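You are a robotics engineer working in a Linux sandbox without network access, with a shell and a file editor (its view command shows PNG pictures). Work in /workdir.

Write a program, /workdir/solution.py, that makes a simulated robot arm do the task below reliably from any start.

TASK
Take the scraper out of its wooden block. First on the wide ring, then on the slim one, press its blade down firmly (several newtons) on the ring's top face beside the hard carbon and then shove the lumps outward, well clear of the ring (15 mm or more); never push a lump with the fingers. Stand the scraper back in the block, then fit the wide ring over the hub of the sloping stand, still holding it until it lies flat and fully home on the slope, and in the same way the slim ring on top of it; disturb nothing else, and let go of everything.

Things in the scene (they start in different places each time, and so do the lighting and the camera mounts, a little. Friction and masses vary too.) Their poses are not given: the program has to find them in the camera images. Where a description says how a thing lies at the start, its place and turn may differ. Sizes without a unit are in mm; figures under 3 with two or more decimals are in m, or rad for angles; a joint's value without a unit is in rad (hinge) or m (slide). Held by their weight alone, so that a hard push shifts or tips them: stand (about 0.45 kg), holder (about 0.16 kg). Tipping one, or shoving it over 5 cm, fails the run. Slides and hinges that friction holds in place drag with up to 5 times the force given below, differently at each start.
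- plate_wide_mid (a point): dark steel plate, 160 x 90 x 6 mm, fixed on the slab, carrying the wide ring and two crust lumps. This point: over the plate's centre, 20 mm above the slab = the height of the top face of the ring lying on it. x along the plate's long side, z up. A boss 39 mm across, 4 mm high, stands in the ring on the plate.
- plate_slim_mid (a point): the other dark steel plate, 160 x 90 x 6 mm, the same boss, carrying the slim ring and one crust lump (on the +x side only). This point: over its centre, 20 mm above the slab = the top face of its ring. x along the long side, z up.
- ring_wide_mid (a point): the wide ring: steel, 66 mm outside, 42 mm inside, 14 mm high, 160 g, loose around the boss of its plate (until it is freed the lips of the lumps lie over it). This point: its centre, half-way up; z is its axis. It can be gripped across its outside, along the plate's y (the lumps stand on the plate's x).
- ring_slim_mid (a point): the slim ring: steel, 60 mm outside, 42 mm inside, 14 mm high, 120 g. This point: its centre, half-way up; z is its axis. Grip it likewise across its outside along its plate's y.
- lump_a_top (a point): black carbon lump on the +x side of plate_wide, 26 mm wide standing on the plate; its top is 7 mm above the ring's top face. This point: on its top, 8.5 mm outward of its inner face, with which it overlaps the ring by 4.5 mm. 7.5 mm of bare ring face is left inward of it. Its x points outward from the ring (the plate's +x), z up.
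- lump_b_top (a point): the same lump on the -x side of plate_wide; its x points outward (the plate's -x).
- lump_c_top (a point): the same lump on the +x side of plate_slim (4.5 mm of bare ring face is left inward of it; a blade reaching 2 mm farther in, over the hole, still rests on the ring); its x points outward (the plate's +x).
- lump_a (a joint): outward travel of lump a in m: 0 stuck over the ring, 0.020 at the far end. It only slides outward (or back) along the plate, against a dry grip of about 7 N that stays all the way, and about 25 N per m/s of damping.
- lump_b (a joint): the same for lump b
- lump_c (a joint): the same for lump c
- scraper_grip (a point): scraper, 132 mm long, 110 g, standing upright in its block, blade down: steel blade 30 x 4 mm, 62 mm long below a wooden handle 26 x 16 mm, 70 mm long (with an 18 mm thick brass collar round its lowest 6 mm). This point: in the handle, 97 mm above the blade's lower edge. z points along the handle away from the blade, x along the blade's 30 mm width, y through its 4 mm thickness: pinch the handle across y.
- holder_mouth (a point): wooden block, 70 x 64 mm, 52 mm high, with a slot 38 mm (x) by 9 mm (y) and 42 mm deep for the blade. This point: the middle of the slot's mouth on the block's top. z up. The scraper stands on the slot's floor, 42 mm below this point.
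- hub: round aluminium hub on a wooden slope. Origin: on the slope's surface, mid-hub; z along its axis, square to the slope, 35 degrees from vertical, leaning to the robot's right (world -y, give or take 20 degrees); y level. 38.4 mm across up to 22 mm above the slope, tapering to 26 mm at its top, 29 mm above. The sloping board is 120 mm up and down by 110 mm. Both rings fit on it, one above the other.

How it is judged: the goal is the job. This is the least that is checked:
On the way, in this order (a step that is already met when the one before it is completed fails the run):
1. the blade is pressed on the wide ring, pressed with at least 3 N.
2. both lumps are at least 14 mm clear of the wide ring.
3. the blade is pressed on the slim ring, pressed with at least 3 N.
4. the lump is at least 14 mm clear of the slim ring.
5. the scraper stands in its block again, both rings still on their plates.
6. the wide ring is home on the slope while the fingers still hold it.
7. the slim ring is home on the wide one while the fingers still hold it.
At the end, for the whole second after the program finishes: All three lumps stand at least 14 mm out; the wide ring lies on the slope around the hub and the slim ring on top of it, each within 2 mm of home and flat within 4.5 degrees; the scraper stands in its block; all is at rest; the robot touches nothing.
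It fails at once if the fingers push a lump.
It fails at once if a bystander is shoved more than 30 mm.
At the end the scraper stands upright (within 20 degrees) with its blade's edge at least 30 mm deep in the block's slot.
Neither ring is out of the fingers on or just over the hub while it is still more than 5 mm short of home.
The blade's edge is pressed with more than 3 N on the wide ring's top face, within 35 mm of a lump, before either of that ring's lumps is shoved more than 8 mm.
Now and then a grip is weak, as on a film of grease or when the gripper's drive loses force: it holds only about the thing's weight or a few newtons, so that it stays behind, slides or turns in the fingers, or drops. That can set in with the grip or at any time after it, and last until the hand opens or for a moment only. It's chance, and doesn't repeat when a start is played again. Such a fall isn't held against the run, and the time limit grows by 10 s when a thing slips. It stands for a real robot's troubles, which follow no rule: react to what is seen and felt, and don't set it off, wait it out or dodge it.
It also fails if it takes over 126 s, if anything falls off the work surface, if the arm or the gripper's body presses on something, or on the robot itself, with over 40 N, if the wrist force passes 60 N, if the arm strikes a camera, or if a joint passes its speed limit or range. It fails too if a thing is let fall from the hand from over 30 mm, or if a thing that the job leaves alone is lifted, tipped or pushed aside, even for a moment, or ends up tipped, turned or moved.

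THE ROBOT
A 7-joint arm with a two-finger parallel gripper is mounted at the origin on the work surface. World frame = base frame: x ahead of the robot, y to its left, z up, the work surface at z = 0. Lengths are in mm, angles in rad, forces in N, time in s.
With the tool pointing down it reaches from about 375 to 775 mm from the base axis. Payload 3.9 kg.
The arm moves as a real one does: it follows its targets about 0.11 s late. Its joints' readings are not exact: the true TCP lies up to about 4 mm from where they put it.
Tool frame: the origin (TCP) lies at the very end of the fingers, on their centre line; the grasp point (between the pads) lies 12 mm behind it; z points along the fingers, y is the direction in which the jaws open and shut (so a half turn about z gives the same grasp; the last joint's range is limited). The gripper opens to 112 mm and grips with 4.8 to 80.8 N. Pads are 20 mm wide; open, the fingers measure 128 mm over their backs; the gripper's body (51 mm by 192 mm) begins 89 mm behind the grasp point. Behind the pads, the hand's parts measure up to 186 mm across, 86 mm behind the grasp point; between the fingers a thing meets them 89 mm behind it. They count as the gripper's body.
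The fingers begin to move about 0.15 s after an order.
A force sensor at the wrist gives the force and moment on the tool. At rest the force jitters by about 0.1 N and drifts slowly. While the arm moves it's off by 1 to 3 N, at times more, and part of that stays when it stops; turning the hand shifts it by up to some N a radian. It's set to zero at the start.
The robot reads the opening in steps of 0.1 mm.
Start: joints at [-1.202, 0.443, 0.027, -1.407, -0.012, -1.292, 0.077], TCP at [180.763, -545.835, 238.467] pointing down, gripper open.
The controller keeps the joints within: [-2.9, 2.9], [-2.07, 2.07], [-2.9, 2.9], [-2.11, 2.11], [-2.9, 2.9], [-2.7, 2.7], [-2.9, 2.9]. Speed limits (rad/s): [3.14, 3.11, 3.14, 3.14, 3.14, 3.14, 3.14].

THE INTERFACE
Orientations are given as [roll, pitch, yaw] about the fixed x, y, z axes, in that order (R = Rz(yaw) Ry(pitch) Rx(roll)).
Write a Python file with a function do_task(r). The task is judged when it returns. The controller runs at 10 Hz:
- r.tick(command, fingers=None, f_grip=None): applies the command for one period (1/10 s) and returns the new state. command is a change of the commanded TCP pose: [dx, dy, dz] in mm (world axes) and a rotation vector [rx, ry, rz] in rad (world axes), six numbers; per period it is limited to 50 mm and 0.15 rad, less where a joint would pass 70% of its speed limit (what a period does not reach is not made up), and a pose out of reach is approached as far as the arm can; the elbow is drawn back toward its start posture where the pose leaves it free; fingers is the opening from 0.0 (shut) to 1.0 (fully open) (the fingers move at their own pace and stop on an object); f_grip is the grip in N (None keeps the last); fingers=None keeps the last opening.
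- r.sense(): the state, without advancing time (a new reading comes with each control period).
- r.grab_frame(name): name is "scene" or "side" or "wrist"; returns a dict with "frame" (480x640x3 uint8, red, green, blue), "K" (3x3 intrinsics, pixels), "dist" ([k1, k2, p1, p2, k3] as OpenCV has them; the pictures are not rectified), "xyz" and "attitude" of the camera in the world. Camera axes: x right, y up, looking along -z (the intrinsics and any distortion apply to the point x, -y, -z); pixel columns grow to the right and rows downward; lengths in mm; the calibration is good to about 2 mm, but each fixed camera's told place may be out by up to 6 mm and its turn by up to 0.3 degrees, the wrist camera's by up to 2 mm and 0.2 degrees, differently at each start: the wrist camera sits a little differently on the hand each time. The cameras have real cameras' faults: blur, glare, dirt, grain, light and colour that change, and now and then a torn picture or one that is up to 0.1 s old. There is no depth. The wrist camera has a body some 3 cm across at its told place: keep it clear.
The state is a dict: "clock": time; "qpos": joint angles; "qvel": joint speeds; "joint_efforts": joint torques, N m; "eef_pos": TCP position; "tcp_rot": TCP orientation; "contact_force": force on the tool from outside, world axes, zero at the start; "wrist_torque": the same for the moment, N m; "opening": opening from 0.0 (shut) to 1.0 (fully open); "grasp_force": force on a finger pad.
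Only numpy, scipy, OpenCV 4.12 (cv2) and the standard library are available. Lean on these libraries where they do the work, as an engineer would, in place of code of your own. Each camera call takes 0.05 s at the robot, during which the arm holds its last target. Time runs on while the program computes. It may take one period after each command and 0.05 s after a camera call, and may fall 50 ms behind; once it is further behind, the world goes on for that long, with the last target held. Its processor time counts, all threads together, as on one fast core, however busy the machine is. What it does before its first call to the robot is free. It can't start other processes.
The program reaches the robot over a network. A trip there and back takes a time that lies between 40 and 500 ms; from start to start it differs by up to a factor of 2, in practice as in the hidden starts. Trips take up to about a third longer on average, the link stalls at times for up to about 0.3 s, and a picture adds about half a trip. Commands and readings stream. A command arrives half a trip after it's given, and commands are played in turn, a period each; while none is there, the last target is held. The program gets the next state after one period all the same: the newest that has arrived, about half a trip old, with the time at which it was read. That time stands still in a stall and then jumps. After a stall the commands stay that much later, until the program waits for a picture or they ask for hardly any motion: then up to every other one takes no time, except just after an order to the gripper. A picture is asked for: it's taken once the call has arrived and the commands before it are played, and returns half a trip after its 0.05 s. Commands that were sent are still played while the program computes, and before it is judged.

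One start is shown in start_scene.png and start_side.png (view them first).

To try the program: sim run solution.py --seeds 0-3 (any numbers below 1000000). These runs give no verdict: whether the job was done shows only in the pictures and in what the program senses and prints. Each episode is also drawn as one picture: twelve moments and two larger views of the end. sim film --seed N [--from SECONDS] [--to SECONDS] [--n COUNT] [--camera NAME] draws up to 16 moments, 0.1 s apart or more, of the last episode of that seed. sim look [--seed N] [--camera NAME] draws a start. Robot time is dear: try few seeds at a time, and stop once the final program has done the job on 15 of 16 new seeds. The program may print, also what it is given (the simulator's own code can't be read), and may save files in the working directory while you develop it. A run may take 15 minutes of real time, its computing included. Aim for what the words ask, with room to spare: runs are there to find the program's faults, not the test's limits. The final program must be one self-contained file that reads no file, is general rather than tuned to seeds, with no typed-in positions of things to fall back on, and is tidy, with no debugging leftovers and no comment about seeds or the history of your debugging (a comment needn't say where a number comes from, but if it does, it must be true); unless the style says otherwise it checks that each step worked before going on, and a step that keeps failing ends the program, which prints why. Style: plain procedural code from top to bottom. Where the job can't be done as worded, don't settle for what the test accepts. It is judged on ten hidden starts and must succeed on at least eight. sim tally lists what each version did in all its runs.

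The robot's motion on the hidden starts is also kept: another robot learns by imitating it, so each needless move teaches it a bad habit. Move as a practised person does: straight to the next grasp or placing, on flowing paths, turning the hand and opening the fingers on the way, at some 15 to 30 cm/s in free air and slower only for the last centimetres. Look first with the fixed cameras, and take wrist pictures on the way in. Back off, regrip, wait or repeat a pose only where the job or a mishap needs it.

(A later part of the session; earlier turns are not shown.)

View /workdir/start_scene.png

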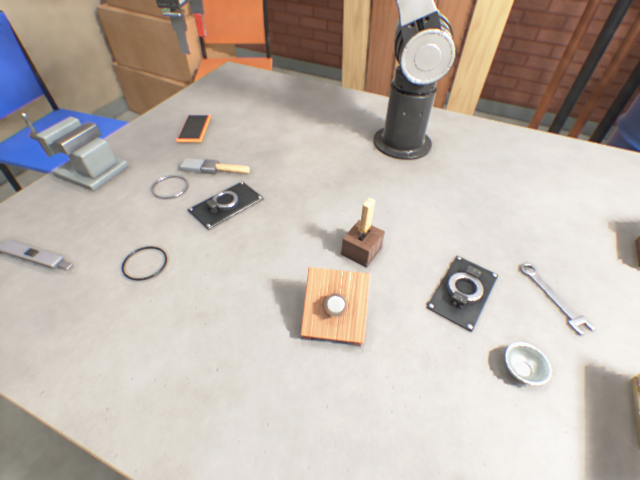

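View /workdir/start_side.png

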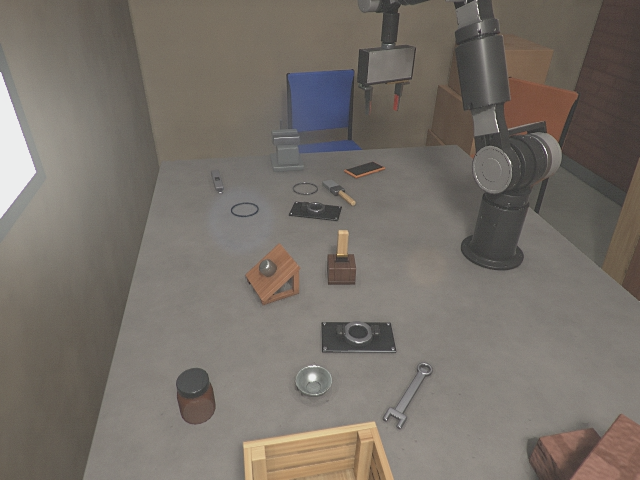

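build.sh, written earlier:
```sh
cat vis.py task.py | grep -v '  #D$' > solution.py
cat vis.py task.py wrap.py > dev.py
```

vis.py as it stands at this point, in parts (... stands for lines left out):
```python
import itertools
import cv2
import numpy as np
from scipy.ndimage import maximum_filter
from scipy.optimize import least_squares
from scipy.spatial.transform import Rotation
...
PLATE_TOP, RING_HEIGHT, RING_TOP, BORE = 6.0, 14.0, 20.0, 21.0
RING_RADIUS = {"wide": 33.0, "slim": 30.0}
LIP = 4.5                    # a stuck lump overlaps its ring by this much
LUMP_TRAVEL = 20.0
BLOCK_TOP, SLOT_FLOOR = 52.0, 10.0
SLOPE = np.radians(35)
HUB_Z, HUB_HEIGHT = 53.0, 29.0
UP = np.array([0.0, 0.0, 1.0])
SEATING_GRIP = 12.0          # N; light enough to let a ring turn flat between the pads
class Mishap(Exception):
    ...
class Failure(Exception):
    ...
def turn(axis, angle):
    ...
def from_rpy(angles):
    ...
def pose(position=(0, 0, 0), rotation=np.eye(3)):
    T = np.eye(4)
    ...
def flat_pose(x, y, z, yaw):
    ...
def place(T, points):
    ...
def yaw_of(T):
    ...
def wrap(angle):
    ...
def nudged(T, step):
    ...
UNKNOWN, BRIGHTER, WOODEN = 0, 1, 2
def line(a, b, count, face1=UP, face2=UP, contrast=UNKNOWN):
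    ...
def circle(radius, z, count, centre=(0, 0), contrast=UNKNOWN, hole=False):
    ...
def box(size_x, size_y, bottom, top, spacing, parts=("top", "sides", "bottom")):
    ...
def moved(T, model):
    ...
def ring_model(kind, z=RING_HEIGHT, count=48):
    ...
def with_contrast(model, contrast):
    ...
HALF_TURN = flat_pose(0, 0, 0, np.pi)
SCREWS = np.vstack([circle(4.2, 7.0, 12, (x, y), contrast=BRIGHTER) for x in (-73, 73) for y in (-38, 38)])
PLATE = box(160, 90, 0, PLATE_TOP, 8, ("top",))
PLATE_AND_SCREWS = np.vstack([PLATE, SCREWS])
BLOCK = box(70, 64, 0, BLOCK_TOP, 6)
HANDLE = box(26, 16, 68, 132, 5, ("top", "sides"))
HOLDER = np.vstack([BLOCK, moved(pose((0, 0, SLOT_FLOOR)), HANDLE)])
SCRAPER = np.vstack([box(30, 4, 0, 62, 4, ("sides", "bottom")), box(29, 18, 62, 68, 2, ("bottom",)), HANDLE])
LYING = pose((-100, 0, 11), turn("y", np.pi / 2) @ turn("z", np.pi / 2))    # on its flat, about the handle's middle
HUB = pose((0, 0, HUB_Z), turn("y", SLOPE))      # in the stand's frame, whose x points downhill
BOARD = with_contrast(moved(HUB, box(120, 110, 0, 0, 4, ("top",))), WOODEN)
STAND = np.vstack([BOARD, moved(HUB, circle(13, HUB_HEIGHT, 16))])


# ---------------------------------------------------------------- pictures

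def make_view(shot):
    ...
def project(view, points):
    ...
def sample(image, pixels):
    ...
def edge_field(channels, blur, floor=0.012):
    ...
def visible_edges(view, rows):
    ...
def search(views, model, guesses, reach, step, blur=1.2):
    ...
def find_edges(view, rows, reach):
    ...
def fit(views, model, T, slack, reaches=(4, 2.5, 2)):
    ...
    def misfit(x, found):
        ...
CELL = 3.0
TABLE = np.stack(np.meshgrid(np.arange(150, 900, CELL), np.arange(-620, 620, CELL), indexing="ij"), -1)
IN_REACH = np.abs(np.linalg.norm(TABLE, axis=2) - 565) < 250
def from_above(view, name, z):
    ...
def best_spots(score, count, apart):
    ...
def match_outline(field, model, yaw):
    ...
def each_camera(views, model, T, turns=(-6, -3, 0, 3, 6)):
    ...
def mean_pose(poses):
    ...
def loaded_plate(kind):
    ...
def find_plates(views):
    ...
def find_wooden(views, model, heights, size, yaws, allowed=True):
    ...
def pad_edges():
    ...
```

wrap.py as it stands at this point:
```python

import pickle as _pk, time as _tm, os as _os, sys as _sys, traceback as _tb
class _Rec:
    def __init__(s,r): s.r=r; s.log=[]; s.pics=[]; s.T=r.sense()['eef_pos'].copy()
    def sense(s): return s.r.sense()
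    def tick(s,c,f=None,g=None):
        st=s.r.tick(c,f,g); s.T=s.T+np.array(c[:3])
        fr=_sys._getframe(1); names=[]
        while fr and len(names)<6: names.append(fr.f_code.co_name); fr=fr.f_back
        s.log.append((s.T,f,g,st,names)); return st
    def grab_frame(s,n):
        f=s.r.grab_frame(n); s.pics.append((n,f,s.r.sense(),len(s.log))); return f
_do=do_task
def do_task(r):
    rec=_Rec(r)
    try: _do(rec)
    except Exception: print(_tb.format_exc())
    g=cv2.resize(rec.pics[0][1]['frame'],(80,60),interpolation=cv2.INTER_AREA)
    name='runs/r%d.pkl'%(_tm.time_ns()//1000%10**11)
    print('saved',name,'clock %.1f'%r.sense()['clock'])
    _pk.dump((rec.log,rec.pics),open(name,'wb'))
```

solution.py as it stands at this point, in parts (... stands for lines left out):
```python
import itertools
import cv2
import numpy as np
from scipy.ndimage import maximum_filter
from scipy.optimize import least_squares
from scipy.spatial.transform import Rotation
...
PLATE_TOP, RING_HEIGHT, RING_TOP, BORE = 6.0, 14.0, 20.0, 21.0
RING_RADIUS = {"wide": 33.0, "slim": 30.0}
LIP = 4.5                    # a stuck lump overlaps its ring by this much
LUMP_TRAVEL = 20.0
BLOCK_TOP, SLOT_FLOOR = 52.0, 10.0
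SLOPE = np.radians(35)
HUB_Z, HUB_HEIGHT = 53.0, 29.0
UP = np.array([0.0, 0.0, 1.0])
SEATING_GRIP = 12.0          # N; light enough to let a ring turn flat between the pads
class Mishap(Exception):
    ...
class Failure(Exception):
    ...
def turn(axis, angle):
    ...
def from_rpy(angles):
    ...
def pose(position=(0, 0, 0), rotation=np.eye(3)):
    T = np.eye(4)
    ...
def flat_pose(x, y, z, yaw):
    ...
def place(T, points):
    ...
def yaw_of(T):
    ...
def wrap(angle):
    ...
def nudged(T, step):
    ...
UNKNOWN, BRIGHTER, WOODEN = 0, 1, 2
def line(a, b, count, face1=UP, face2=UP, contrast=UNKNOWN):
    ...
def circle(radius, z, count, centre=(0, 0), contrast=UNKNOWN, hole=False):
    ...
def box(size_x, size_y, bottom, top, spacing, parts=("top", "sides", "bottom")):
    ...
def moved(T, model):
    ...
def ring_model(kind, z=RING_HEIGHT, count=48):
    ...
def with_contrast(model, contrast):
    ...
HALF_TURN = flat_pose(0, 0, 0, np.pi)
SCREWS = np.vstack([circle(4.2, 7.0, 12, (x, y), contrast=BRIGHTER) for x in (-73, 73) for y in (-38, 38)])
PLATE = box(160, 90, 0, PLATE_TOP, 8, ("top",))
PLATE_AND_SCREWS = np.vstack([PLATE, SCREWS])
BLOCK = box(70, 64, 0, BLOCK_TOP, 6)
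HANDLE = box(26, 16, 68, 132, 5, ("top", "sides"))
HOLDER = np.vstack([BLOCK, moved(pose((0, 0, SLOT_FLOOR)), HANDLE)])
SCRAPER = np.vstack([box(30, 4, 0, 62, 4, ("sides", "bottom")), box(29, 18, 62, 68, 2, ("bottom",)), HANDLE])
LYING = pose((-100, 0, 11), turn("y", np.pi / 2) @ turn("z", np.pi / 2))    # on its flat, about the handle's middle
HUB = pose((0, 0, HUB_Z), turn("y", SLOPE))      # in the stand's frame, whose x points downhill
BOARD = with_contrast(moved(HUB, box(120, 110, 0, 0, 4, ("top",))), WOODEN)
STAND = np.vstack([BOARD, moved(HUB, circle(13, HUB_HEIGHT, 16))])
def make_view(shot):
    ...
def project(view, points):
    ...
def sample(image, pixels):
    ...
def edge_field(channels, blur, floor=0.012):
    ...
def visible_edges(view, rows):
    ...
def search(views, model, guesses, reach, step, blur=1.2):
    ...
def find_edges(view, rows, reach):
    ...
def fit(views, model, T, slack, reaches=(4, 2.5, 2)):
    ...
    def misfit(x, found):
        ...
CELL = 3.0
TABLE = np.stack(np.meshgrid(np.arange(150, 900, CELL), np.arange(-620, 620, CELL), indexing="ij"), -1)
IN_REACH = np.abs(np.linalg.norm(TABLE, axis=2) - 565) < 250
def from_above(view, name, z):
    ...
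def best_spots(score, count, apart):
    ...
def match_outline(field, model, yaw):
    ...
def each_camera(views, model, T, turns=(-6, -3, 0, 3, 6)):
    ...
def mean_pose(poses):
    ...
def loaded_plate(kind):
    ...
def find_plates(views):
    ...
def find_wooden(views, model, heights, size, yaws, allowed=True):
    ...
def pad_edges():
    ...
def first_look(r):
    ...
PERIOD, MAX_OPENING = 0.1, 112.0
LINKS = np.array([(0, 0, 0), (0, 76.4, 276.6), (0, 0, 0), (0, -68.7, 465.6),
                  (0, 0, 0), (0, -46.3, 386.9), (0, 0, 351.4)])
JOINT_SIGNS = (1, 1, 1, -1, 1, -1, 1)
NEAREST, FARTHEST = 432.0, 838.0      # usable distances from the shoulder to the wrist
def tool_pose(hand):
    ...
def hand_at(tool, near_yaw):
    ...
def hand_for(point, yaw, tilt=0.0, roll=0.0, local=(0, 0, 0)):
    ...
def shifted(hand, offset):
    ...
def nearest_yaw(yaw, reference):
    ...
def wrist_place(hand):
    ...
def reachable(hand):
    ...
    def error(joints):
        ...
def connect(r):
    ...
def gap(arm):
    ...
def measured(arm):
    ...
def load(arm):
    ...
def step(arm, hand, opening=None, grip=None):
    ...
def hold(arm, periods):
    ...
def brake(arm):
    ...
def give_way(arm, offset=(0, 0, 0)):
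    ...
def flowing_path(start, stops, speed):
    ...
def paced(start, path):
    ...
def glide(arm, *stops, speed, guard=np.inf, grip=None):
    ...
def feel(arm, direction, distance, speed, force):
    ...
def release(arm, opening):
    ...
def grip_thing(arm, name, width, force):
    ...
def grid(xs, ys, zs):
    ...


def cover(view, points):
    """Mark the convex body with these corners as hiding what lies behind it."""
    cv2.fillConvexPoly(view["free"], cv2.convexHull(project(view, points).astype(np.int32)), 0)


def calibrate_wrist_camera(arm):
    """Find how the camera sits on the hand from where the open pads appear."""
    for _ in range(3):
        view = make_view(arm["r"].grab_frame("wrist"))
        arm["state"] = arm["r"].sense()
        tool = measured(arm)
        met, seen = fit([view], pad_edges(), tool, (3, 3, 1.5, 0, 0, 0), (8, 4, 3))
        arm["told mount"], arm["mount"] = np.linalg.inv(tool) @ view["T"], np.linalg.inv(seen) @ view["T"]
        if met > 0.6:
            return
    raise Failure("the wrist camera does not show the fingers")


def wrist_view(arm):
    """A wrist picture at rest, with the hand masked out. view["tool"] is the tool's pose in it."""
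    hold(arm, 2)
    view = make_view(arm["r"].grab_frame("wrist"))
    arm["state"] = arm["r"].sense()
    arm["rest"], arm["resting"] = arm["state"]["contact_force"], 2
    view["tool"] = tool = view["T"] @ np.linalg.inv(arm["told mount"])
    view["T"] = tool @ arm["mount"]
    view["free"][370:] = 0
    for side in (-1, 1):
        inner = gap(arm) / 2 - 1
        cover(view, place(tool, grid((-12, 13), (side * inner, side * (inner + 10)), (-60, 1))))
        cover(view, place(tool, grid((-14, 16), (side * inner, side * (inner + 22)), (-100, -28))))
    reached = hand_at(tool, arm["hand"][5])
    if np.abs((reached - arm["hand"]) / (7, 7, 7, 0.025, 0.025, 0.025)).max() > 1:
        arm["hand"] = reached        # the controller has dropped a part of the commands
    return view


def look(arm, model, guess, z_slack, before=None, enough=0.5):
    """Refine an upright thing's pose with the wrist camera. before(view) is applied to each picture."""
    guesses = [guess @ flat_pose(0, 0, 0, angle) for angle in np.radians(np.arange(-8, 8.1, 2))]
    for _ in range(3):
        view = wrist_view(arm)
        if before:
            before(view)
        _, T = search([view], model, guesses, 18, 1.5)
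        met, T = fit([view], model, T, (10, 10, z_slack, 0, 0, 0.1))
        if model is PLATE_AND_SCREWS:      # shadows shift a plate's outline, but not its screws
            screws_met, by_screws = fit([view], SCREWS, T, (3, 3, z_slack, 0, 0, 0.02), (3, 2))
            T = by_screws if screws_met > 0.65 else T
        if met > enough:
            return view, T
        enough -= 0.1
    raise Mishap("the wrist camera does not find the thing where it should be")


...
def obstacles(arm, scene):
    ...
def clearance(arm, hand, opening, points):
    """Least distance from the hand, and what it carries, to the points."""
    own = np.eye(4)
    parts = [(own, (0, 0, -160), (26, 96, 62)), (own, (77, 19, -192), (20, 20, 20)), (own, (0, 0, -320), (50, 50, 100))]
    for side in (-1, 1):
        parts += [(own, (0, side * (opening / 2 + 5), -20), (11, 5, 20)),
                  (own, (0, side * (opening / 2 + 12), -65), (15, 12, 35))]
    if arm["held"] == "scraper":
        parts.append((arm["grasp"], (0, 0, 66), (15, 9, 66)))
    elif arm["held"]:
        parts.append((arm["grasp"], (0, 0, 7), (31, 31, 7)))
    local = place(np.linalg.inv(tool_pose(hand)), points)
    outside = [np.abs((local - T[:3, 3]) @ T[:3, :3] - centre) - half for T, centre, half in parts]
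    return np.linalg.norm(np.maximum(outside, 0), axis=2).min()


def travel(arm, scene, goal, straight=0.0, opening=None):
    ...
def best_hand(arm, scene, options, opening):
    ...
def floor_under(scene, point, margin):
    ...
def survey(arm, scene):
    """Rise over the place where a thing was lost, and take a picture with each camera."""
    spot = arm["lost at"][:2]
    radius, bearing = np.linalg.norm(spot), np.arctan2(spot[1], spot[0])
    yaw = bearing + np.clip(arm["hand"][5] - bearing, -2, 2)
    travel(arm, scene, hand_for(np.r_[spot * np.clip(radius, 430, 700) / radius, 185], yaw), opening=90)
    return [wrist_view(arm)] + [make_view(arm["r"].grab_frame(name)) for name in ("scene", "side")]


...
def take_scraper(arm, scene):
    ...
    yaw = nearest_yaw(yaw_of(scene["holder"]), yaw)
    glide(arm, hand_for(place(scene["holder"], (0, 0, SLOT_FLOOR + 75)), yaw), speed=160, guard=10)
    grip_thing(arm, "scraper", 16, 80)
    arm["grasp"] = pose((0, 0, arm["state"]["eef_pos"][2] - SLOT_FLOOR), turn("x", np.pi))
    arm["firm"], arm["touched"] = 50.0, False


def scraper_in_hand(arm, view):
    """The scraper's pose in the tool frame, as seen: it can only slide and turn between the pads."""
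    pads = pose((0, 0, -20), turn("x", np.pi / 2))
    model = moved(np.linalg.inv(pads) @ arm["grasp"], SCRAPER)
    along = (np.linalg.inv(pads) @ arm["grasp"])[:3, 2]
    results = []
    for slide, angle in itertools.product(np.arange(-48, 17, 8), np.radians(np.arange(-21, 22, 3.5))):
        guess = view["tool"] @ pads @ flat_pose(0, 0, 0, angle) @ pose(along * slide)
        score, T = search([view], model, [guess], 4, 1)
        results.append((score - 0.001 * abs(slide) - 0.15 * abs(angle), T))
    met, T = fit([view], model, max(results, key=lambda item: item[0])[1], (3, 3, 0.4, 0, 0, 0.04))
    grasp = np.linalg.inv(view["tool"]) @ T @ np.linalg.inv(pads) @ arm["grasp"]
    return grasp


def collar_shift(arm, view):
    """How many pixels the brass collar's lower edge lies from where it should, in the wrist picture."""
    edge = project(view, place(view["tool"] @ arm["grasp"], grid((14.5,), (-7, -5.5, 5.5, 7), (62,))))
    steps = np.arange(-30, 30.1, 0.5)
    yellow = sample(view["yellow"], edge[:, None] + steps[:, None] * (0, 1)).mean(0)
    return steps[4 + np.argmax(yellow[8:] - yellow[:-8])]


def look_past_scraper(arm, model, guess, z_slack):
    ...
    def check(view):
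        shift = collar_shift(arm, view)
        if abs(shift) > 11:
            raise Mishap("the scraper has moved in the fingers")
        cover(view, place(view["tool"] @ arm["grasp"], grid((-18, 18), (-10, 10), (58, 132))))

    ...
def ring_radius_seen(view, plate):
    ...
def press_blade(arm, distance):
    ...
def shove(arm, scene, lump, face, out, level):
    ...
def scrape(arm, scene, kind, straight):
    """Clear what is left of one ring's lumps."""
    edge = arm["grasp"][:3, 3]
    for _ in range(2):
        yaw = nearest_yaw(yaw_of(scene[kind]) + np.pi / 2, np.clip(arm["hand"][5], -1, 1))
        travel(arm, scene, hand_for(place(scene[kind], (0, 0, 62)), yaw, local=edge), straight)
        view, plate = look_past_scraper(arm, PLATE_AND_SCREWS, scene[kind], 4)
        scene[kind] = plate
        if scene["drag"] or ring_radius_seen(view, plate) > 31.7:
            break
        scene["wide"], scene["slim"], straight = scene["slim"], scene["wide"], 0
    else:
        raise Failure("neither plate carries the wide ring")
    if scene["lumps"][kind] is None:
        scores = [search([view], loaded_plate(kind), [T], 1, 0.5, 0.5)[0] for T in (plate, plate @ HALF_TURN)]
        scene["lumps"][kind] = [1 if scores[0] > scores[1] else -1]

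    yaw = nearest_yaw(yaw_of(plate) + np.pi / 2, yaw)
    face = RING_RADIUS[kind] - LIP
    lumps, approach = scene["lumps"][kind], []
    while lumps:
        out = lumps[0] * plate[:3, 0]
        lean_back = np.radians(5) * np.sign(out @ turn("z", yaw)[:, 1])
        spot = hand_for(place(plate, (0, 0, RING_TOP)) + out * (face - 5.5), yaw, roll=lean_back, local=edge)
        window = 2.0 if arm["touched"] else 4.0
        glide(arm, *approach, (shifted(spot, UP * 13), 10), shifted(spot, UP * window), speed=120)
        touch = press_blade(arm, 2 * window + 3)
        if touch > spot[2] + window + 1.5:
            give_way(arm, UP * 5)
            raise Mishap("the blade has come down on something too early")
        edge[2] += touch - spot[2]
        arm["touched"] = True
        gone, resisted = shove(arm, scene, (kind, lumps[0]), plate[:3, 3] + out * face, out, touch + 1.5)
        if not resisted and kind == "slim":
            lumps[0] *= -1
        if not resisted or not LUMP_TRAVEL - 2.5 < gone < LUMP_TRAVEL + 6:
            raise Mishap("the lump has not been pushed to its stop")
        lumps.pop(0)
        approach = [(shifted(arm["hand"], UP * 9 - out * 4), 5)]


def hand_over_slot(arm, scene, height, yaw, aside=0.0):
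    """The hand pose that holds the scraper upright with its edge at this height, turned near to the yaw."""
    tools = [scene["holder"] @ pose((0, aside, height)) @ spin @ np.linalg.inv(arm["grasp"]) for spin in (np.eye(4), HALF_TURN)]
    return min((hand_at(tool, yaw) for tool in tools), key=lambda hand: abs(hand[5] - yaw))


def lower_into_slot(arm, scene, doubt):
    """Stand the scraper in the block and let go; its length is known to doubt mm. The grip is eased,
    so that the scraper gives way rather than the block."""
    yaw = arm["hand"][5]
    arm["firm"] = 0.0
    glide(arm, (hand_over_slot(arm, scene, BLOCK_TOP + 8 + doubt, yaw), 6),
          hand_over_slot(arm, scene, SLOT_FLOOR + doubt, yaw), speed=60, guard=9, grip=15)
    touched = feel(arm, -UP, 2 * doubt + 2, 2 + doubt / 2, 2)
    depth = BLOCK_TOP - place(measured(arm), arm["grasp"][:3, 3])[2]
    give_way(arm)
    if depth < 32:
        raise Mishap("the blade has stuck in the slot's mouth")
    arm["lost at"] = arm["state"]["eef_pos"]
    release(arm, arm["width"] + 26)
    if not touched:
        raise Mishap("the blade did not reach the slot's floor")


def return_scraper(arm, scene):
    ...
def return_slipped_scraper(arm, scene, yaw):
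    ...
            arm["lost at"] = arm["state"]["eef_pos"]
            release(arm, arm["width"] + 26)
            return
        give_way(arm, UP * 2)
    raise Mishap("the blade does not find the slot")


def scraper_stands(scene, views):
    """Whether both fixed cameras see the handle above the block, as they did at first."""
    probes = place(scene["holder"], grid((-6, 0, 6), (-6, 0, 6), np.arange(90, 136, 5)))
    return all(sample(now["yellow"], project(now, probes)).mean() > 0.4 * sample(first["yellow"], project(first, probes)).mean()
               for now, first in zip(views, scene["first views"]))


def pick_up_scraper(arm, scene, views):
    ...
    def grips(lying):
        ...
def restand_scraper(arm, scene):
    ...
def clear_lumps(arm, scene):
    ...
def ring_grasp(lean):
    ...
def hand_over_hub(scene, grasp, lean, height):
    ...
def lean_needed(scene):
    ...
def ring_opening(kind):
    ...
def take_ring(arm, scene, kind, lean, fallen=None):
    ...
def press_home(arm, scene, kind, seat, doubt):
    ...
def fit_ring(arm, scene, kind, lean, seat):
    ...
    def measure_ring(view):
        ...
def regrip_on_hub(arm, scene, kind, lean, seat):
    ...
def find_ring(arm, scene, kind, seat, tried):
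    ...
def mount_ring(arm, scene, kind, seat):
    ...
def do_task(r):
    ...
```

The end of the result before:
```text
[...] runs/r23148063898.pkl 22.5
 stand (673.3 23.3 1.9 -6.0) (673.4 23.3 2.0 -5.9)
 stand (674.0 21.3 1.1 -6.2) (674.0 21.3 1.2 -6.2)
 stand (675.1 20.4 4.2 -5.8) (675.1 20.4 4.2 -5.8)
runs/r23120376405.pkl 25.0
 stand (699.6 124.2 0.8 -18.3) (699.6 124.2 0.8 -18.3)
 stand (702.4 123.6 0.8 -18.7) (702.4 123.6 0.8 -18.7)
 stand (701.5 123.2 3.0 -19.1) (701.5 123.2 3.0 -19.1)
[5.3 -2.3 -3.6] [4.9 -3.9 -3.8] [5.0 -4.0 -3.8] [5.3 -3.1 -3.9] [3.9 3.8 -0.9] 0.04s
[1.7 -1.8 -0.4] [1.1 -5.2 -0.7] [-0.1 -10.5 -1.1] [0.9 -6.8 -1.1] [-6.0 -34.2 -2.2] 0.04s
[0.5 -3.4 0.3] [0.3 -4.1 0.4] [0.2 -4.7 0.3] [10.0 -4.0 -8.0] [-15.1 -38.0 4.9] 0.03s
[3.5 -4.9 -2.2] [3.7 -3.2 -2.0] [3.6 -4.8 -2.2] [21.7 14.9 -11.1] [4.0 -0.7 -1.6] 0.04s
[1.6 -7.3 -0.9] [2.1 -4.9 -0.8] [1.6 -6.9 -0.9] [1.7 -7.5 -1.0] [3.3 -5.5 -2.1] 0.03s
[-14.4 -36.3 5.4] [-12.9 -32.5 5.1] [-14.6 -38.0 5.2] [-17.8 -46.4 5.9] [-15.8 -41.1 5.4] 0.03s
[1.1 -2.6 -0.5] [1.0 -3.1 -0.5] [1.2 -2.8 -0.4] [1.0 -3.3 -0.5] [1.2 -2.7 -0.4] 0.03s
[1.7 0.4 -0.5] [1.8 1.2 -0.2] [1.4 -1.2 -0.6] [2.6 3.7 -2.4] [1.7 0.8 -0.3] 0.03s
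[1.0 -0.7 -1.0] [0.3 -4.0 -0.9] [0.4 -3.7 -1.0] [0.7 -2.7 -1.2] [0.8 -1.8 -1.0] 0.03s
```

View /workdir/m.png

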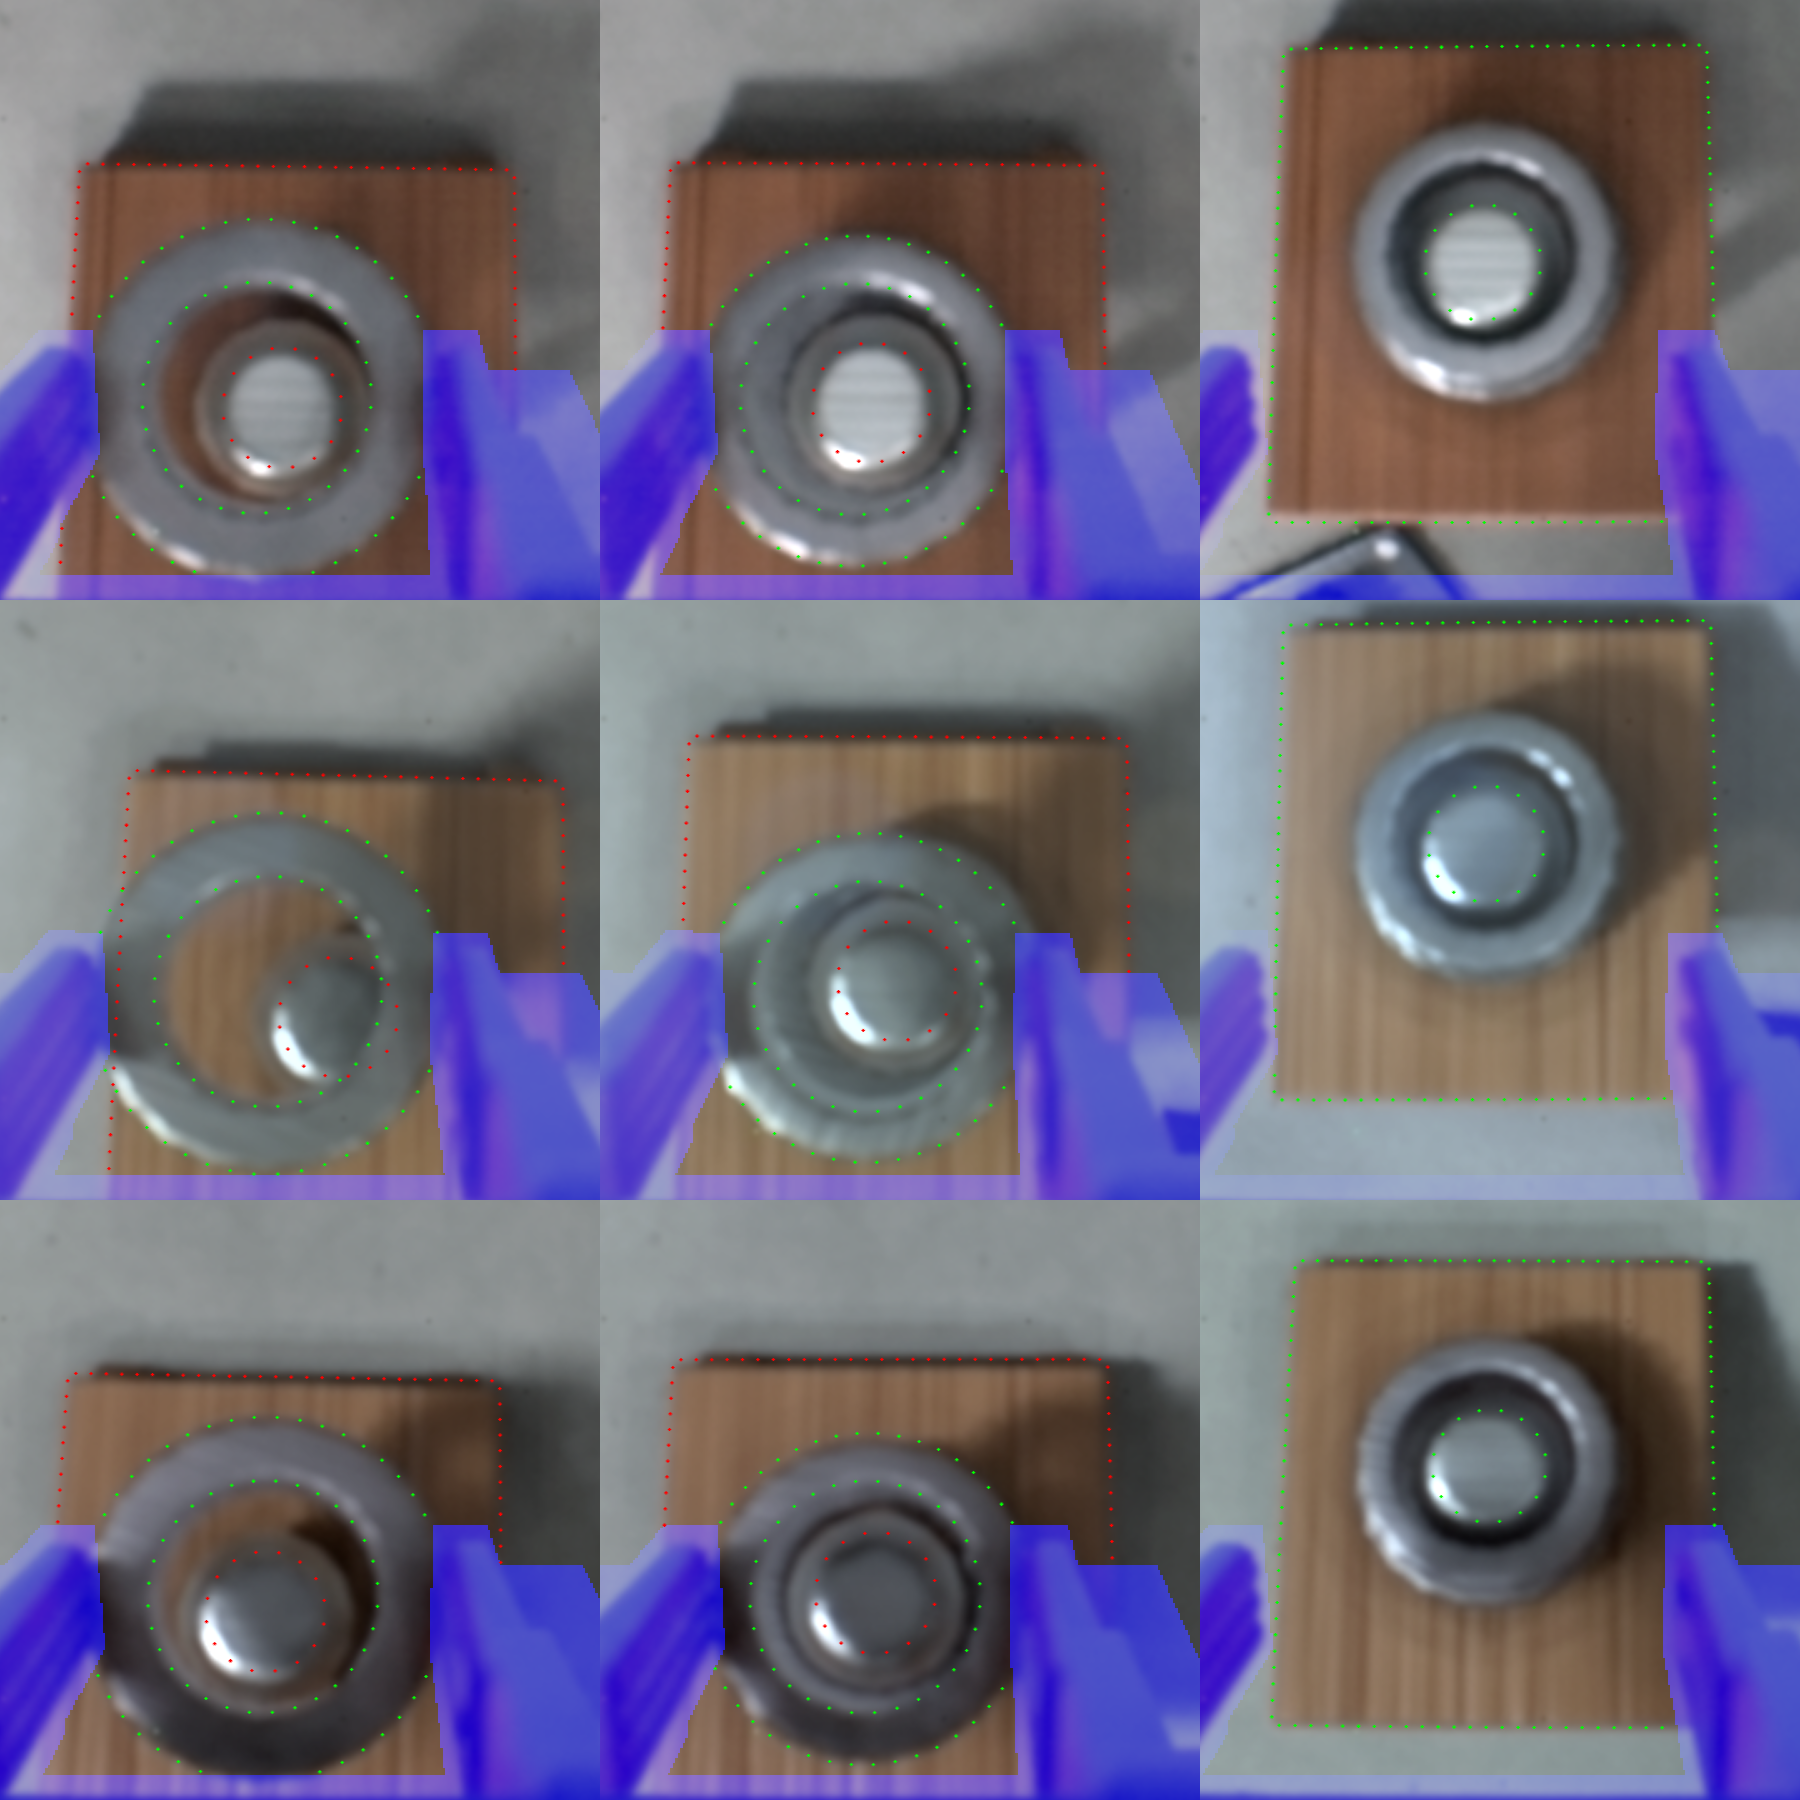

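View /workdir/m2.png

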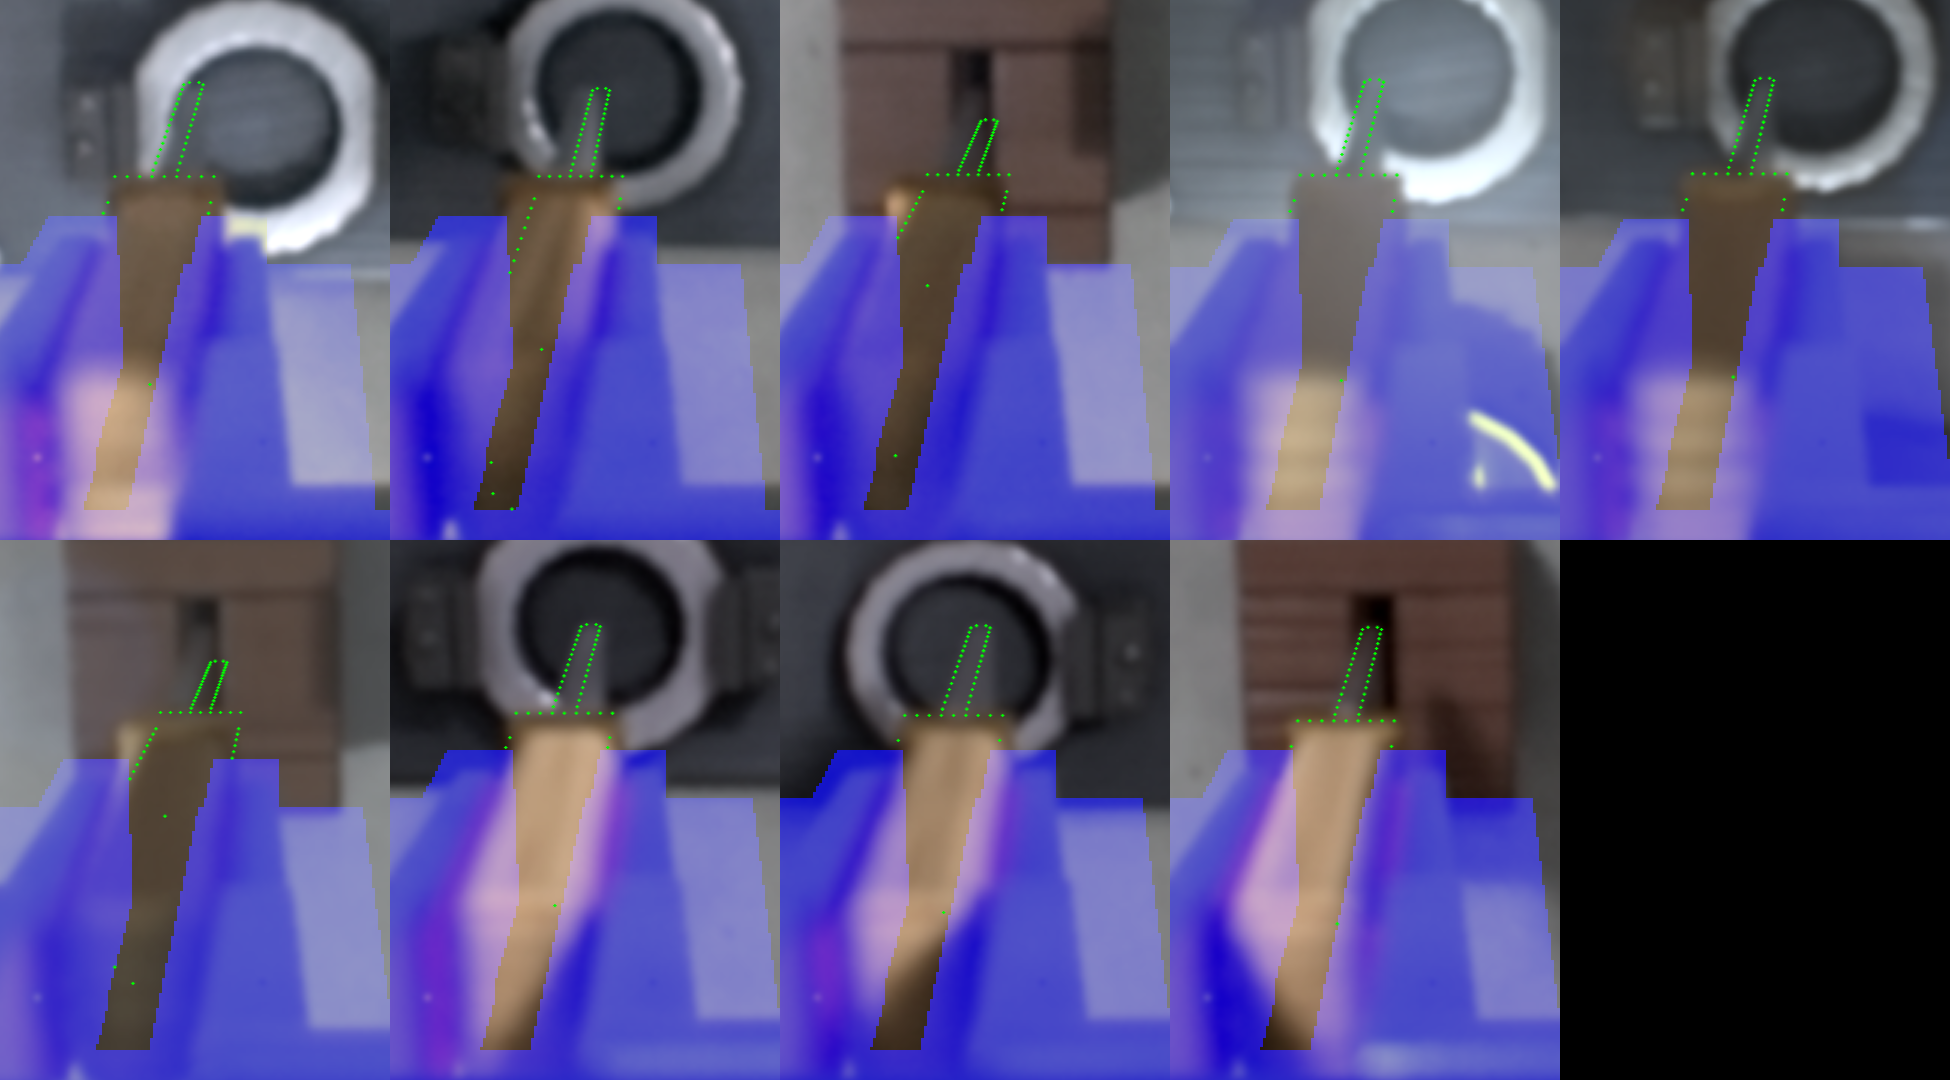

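```bash
cd /workdir; python3 - <<'E'
s=open('vis.py').read()
s=s.replace('BOARD = with_contrast(moved(HUB, box(120, 110, 0, 0, 4, ("top",))), WOODEN)','''# Blur makes the board's lower edge, with the shadow behind it, appear about 1.3 mm farther out.
BOARD = with_contrast(moved(HUB @ pose((0.65, 0, 0)), box(121.3, 110, 0, 0, 4, ("top",))), WOODEN)''')
s=s.replace('box(29, 18, 62, 68, 2','box(31, 18, 62, 68, 2')
open('vis.py','w').write(s)
s=open('task.py').read()
a=s.index('    for side in (-1, 1):\n        inner');b=s.index('    reached = hand_at')
s=s[:a]+'    cover_fingers(view, tool, gap(arm))\n'+s[b:]
s=s.replace('''def calibrate_wrist_camera''','''def cover_fingers(view, tool, opening):
    inner = opening / 2 - 1
    for side in (-1, 1):
        cover(view, place(tool, grid((-12, 13), (side * inner, side * (inner + 10)), (-60, 1))))
        cover(view, place(tool, grid((-14, 16), (side * inner, side * (inner + 22)), (-100, -28))))


def calibrate_wrist_camera''')
s=s.replace('''def look(arm''','''def fixed_views(arm, scene):
    """Pictures from the fixed cameras, their places corrected by where the wrist camera saw the block."""
    views = []
    for name, first in zip(("scene", "side"), scene["first views"]):
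        view = make_view(arm["r"].grab_frame(name))
        _, seen = search([first], HOLDER, [scene["holder"]], 18, 1)
        view["T"][:3, 3] += scene["holder"][:3, 3] - seen[:3, 3]
        cover_fingers(view, tool_pose(arm["hand"]), gap(arm))
        cover(view, place(tool_pose(arm["hand"]), grid((-28, 28), (-98, 98), (-220, -96))))
        views.append(view)
    return views


def look(arm''')
s=s.replace('''[wrist_view(arm)] + [make_view(arm["r"].grab_frame(name)) for name in ("scene", "side")]''','[wrist_view(arm)] + fixed_views(arm, scene)')
s=s.replace('def scraper_in_hand(arm, view):','def scraper_in_hand(arm, views):')
s=s.replace('''    pads = pose((0, 0, -20), turn("x", np.pi / 2))
''','''    tool, pads = views[0]["tool"], pose((0, 0, -20), turn("x", np.pi / 2))
''')
s=s.replace('guess = view["tool"] @ pads','guess = tool @ pads').replace('search([view], model, [guess], 4, 1)\n        results','search(views, model, [guess], 4, 1)\n        results').replace('met, T = fit([view], model, max(results','met, T = fit(views, model, max(results').replace('grasp = np.linalg.inv(view["tool"]) @ T @ np.linalg.inv(pads)','grasp = np.linalg.inv(tool) @ T @ np.linalg.inv(pads)')
s=s.replace('grid((14.5,), (-7','grid((16,), (-7').replace('abs(shift) > 11','abs(shift) > 5.5')
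s=s.replace('''def hand_over_slot(arm, scene, height, yaw, aside=0.0):''','def hand_over_slot(arm, scene, height, yaw):').replace('pose((0, aside, height))','pose((0, 0, height))')
a=s.index('def lower_into_slot');b=s.index('def scraper_stands')
s=s[:a]+'''def let_go_in_slot(arm, distance, speed):
    """Lower the blade the last mm on to the slot's floor and open the fingers."""
    touched = feel(arm, -UP, distance, speed, 2)
    depth = BLOCK_TOP - place(measured(arm), arm["grasp"][:3, 3])[2]
    print("floor", touched, "%.1f" % depth, load(arm).round(1))  #D
    give_way(arm)
    if depth < 30:
        raise Mishap("the blade has stuck in the slot")
    arm["lost at"] = arm["state"]["eef_pos"]
    release(arm, arm["width"] + 26)
    if not touched:
        raise Mishap("the blade did not meet the slot's floor")


def return_scraper(arm, scene):
    """Stand the scraper in the block. The grip is eased, so that on a miss the scraper gives way."""
    arm["firm"] = 0.0
    travel(arm, scene, hand_over_slot(arm, scene, BLOCK_TOP + 25, 0), 8)
    _, scene["holder"] = look_past_scraper(arm, BLOCK, scene["holder"], 0)
    fixed_views(arm, scene)  #D
    glide(arm, (hand_over_slot(arm, scene, BLOCK_TOP + 11, 0), 6), hand_over_slot(arm, scene, SLOT_FLOOR + 3, 0),
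          speed=60, guard=9, grip=15)
    let_go_in_slot(arm, 8, 4)


def return_slipped_scraper(arm, scene, yaw):
    """Stand the scraper in the block when it may have moved in the fingers, feeling for the slot."""
    arm["firm"] = 0.0
    edge_height = place(tool_pose(arm["hand"]), arm["grasp"][:3, 3])[2]
    travel(arm, scene, hand_over_slot(arm, scene, BLOCK_TOP + 65, yaw), max(85 - edge_height, 0))
    view, scene["holder"] = look(arm, BLOCK, scene["holder"], 0, enough=0.4)
    arm["grasp"] = scraper_in_hand(arm, [view] + fixed_views(arm, scene))
    over = hand_over_slot(arm, scene, BLOCK_TOP + 9, yaw)
    for aside in (0, 4, -4, 8, -8):
        start = shifted(over, aside * turn("z", over[5])[:, 0])
        glide(arm, (shifted(start, UP * 5), 2), start, speed=60, grip=25)
        if not feel(arm, -UP, 19, 9, 3):
            glide(arm, shifted(start, -UP * 42), speed=40, guard=12)
            let_go_in_slot(arm, 20, 7)
            return
        give_way(arm, UP * 5)
    raise Mishap("the blade does not find the slot")


'''+s[b:]
s=s.replace('window = 2.0 if arm["touched"] else 4.0','window = 2.0 if arm["touched"] else 3.5')
open('task.py','w').write(s)
s=open('wrap.py').read()
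s=s.replace('''        st=s.r.tick(c,f,g); s.T''','''        fr=_sys._getframe(1); nm=[]
        while fr: nm.append(fr.f_code.co_name); fr=fr.f_back
        for rule in _INJ:
            if rule[0]=='drop' and rule[1] in nm and rule[2] in nm:
                rule[3]-=1
                if rule[3]==0: s.drop=5; print('INJECT drop',rule)
        if getattr(s,'drop',0):
            s.drop-=1
            if s.drop==4: f=s.r.sense()['opening']+0.06
            if s.drop==1: f=0
        st=s.r.tick(c,f,g); s.T''')
s=s.replace('''_do=do_task''','''_INJ=[]
_take=take_scraper
def take_scraper(arm,scene):
    _take(arm,scene)
    for rule in _INJ:
        if rule[0]=='slide' and rule[3]:
            rule[3]=0; print('INJECT',rule)
            arm['grasp']=pose((0,0,-20))@pose(rotation=turn('y',np.radians(rule[2])))@pose((0,0,20+rule[1]))@arm['grasp']
_do=do_task''')
s+='#INJ\n'
open('wrap.py','w').write(s)
E
cat > inj.sh <<'E'
# inj.sh seed "rules"
sed "s/^#INJ/_INJ[:]=$2/" dev.py > dev_$1.py; sim run dev_$1.py --seeds $1 > out_$1.txt 2>&1; rm dev_$1.py
E
sh build.sh; sh inj.sh 4 "[['drop','travel','scrape',14]]"; sh inj.sh 5 "[['slide',-15,6,1],['drop','travel','fit_ring',14]]"; cat out_4.txt out_5.txt
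```

```text
seed 4: ran (115.82 s, 1.11 s of it while the program computed)
  peaks (forces smoothed over 0.04 s; joint_speed as a share of its limit): {'wrist_N': 23.65, 'joint_speed': 0.52}
  printed:
    first 0.46 0.67 0.55
    mount 1.00 [ 0.5  1.6 -2. ]
    travel margin 6.6 top 238 n 34/34
    look 0.61 [-1.6 -2.7  0. ] 0.1 t=6.1
    gap 15.7 force 80 [ 0.2  0.1 -1.2]
    travel margin 2.0 top 172 n 22/24
    INJECT drop ['drop', 'travel', 'scrape', 0]
    scraper, at 10 s: the grip has gone weak
    best hand cost 1.1 [0. 0. 5.]
    travel margin 38.6 top 192 n 18/19
    scraper, at 10 s: it slipped out of the fingers
    travel margin 141.3 top 185 n 5/5
    lying 0.33 0.247 [481. 346.   6.] 78.0
    lying 0.09 0.091 [ 459. -150.    6.] -60.0
    lying 0.01 0.071 [190. 440.   0.] -102.0
    best hand cost 2.1 [ 0. 50. 78.]
    travel margin 6.6 top 185 n 28/28
    look 0.57 [-0.4 -5.1  8.1] -1.2 t=16.3
    best hand cost 4.0 [ 0. 50. 77.]
    travel margin 5.3 top 65 n 3/3
    gap 25.4 force 70 [ 0.2  0.2 -0.1]
    best hand cost 0.3 [  0. -40.  95.]
    travel margin 3.9 top 235 n 20/21
    look 0.43 [ 1.2 -0.6  0. ] 6.1 t=25.1
    scraper in hand 0.72 [-0.5 -1.8  7.8] [-4.1  0.  -0. ]
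    floor True 41.3 [0.3 0.5 2.6]
    travel margin 8.5 top 165 n 23/24
       off [0.9 0.4 3.1] [ 0.  -0.3  0. ]
    look 0.42 [-3.2  1.4  0. ] -6.2 t=37.3
    gap 15.5 force 80 [-0.8  0.1 -1.3]
    travel margin 2.0 top 172 n 21/23
       off [-0.6  1.9  3. ] [0.2 0.1 0.1]
    collar -4.0
    screws 1.00 [-0.1  0.   0.7]
    look 0.90 [-4.8 -2.6  0.8] 0.4 t=42.3
    radius wide 33.0
    touch -2.6 [-2.1 -0.7  9.5]
    shove gone 22.1 drag 10.3 push 14.1
    touch 0.5 [-0.5 -0.1  8.6]
    shove gone 20.0 drag 13.6 push 17.4
    travel margin 2.0 top 134 n 24/24
    collar -6.0
    scraper, at 58 s: the scraper has moved in the fingers
    best hand cost 2.3 [0. 0. 5.]
    travel margin 38.9 top 189 n 29/29
    look 0.67 [-0.  -0.4  0. ] -0.0 t=61.3
    scraper in hand 0.68 [ 2.4  0.3 -1.1] [ 0.   0.2 -0. ]
    floor True 42.7 [0.1 0.3 3.6]
    travel margin 13.3 top 165 n 9/9
       off [0.2 1.2 4. ] [ 0.1 -0.4  0.1]
    look 0.51 [ 0.6 -0.1  0. ] -0.4 t=71.5
    gap 15.7 force 80 [ 0.2 -0.2 -0.5]
    travel margin 2.0 top 172 n 22/22
    collar 5.0
    screws 1.00 [-1.  -0.5 -1.5]
    look 0.69 [-1.5 -4.3  1.7] -1.4 t=76.5
    radius slim 30.0
    side [0.81 0.68]
    touch -1.8 [-1.8  1.3 11.9]
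    shove gone 21.3 drag 12.2 push 15.8
    travel margin 0.1 top 151 n 19/19
    collar 3.0
    look 0.79 [-3.   0.2  0. ] -0.0 t=85.1
    floor True 40.2 [-0.4  0.1  5.8]
    best hand cost 0.4 [  0. -12.  21.]
    travel margin 11.1 top 171 n 21/21
    screws 1.00 [-0.2  0.   1.8]
    look 1.00 [ 1.5 -0.2 -1. ] -0.0 t=92.1
    ring 0.99 [-0.3  0.6  6. ]
    gap 65.6 force 45 [-1.   0.2  6.8]
    travel margin 4.0 top 185 n 29/29
    in hand 0.36 [ 1.2 -1.2 -0. ]
    look 0.82 [-2.4  0.9  0.3] 0.6 t=97.5
    seat True 3.9 [3.9 0.8 8.7] 12
    best hand cost 3.8 [  0. -12. 111.]
    travel margin 8.4 top 123 n 22/26
    screws 1.00 [-1.2 -1.  -1.6]
    look 0.87 [0.1 0.2 1.4] -0.0 t=103.8
    ring 0.56 [-0.2  0.4  6. ]
    gap 57.6 force 45 [ 0.1  0.3 -1.3]
    travel margin 4.0 top 134 n 27/28
    in hand 0.36 [ 4.5 -5.4  0. ]
    look 0.74 [-1.4 -0.3 -0.2] -0.0 t=109.3
    seat True 2.1 [4.5 1.3 9.1] 12
    saved runs/r23461761288.pkl clock 114.2
seed 4 drawn, picture: /workdir/pics/film_28_4.png
1 run
seed 5: ran (97.77 s, 0.79 s of it while the program computed)
  peaks (forces smoothed over 0.04 s; joint_speed as a share of its limit): {'wrist_N': 27.61, 'joint_speed': 0.58}
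  printed:
    first 0.45 0.65 0.54
    mount 1.00 [-0.6  1.2 -1.4]
    travel margin 6.9 top 238 n 31/31
    look 0.67 [-5.4 -1.4  0. ] 1.1 t=5.7
    gap 15.7 force 80 [-0.1 -0.  -1.3]
    INJECT ['slide', -15, 6, 0]
    travel margin 2.0 top 172 n 25/27
    collar -9.5
    scraper, at 11 s: the scraper has moved in the fingers
    best hand cost 1.4 [0. 6. 4.]
    travel margin 39.4 top 177 n 22/24
    look 0.82 [ 0.1 -0.2  0. ] -0.3 t=14.4
    scraper in hand 0.86 [ -8.4  -0.1 -12.6] [-0.   6.8  0. ]
    floor True 40.5 [-0.9  0.3  6.3]
    travel margin 13.6 top 165 n 9/9
    look 0.59 [-0.2 -0.4  0. ] -0.1 t=24.5
    gap 15.7 force 80 [ 0.2 -0.2  0.6]
    travel margin 2.0 top 172 n 24/26
    collar -1.5
    screws 1.00 [-0.   0.   0.3]
    look 0.88 [-4.8 -2.7  0.5] -0.1 t=29.8
    radius wide 33.25
    touch -1.0 [-1.8  0.8 10.2]
    shove gone 21.2 drag 13.8 push 18.3
    touch 0.5 [-0.3  0.8  8.1]
    shove gone 21.2 drag 14.0 push 18.2
    travel margin 2.0 top 169 n 32/32
    collar -2.5
    screws 1.00 [-0.3 -0.   0.3]
    look 0.94 [-3.6 -4.1  0.7] -0.3 t=45.8
    radius slim 30.5
    side [0.78 0.64]
    touch -0.6 [-2.1  1.3  8.6]
    shove gone 21.1 drag 14.5 push 18.9
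    travel margin 2.0 top 151 n 18/18
    collar 0.0
    look 0.91 [-0.8  0.6  0. ] 0.2 t=54.0
    floor True 41.0 [-0.1  0.1  2.4]
    best hand cost 0.2 [  0. -28.  -7.]
    travel margin 11.6 top 171 n 26/26
    screws 1.00 [-0.2  0.6  1.8]
    look 0.92 [ 0.7  0.1 -0.7] -0.2 t=62.0
    ring 0.95 [ 0.  -0.4  6. ]
    gap 65.3 force 45 [-0.1  0.1 -0.6]
    travel margin 4.0 top 115 n 27/27
    INJECT drop ['drop', 'travel', 'fit_ring', 0]
    wide ring, at 66 s: it slipped out of the fingers
    travel margin 30.3 top 185 n 12/12
    ring places [(np.float64(0.28), [695.0, 114.0, 53.0]), (np.float64(0.68), [621.0, -92.0, 0.0]), (np.float64(0.33), [627.0, 403.0, 0.0]), (np.float64(0.33), [630.0, 403.0, 0.0]), (np.float64(0.33), [630.0, 406.0, 0.0]), (np.float64(0.33), [627.0, 406.0, 0.0])]
    best hand cost 0.4 [  0. -28.  15.]
    travel margin 47.6 top 185 n 12/12
    look 0.81 [-6.  -3.4  0. ] 11.9 t=71.3
    gap 64.9 force 45 [ 0.2 -0.1  1. ]
    travel margin 0.7 top 110 n 19/20
    in hand 0.44 [ 0.3 -0.4  0. ]
    look 0.86 [-2.7  3.8  1.4] 0.4 t=79.1
    seat True 2.4 [4.2 1.9 9.3] 12
    best hand cost 1.2 [  0. -25. -45.]
    travel margin 6.2 top 122 n 19/21
       off [ 2.  -0.9  4.5] [ 0.4 -0.2 -0.3]
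    screws 1.00 [-0.2  0.   1.5]
    look 0.97 [ 0.9 -1.2 -0.3] 0.0 t=85.5
    ring 0.80 [-0.4  0.1  6. ]
    gap 59.3 force 45 [ 0.5 -0.1  0.2]
    travel margin 2.8 top 134 n 20/22
       off [ 0.8 -1.4  4.6] [ 0.  -0.4 -0. ]
    in hand 0.66 [-0.1  0.1  0. ]
    look 0.94 [-0.6 -0.6  0.2] 0.2 t=90.3
    seat True 0.3 [5.  0.6 8.9] 12
    saved runs/r23586004070.pkl clock 96.2
seed 5 drawn, picture: /workdir/pics/film_29_5.png
1 run
```

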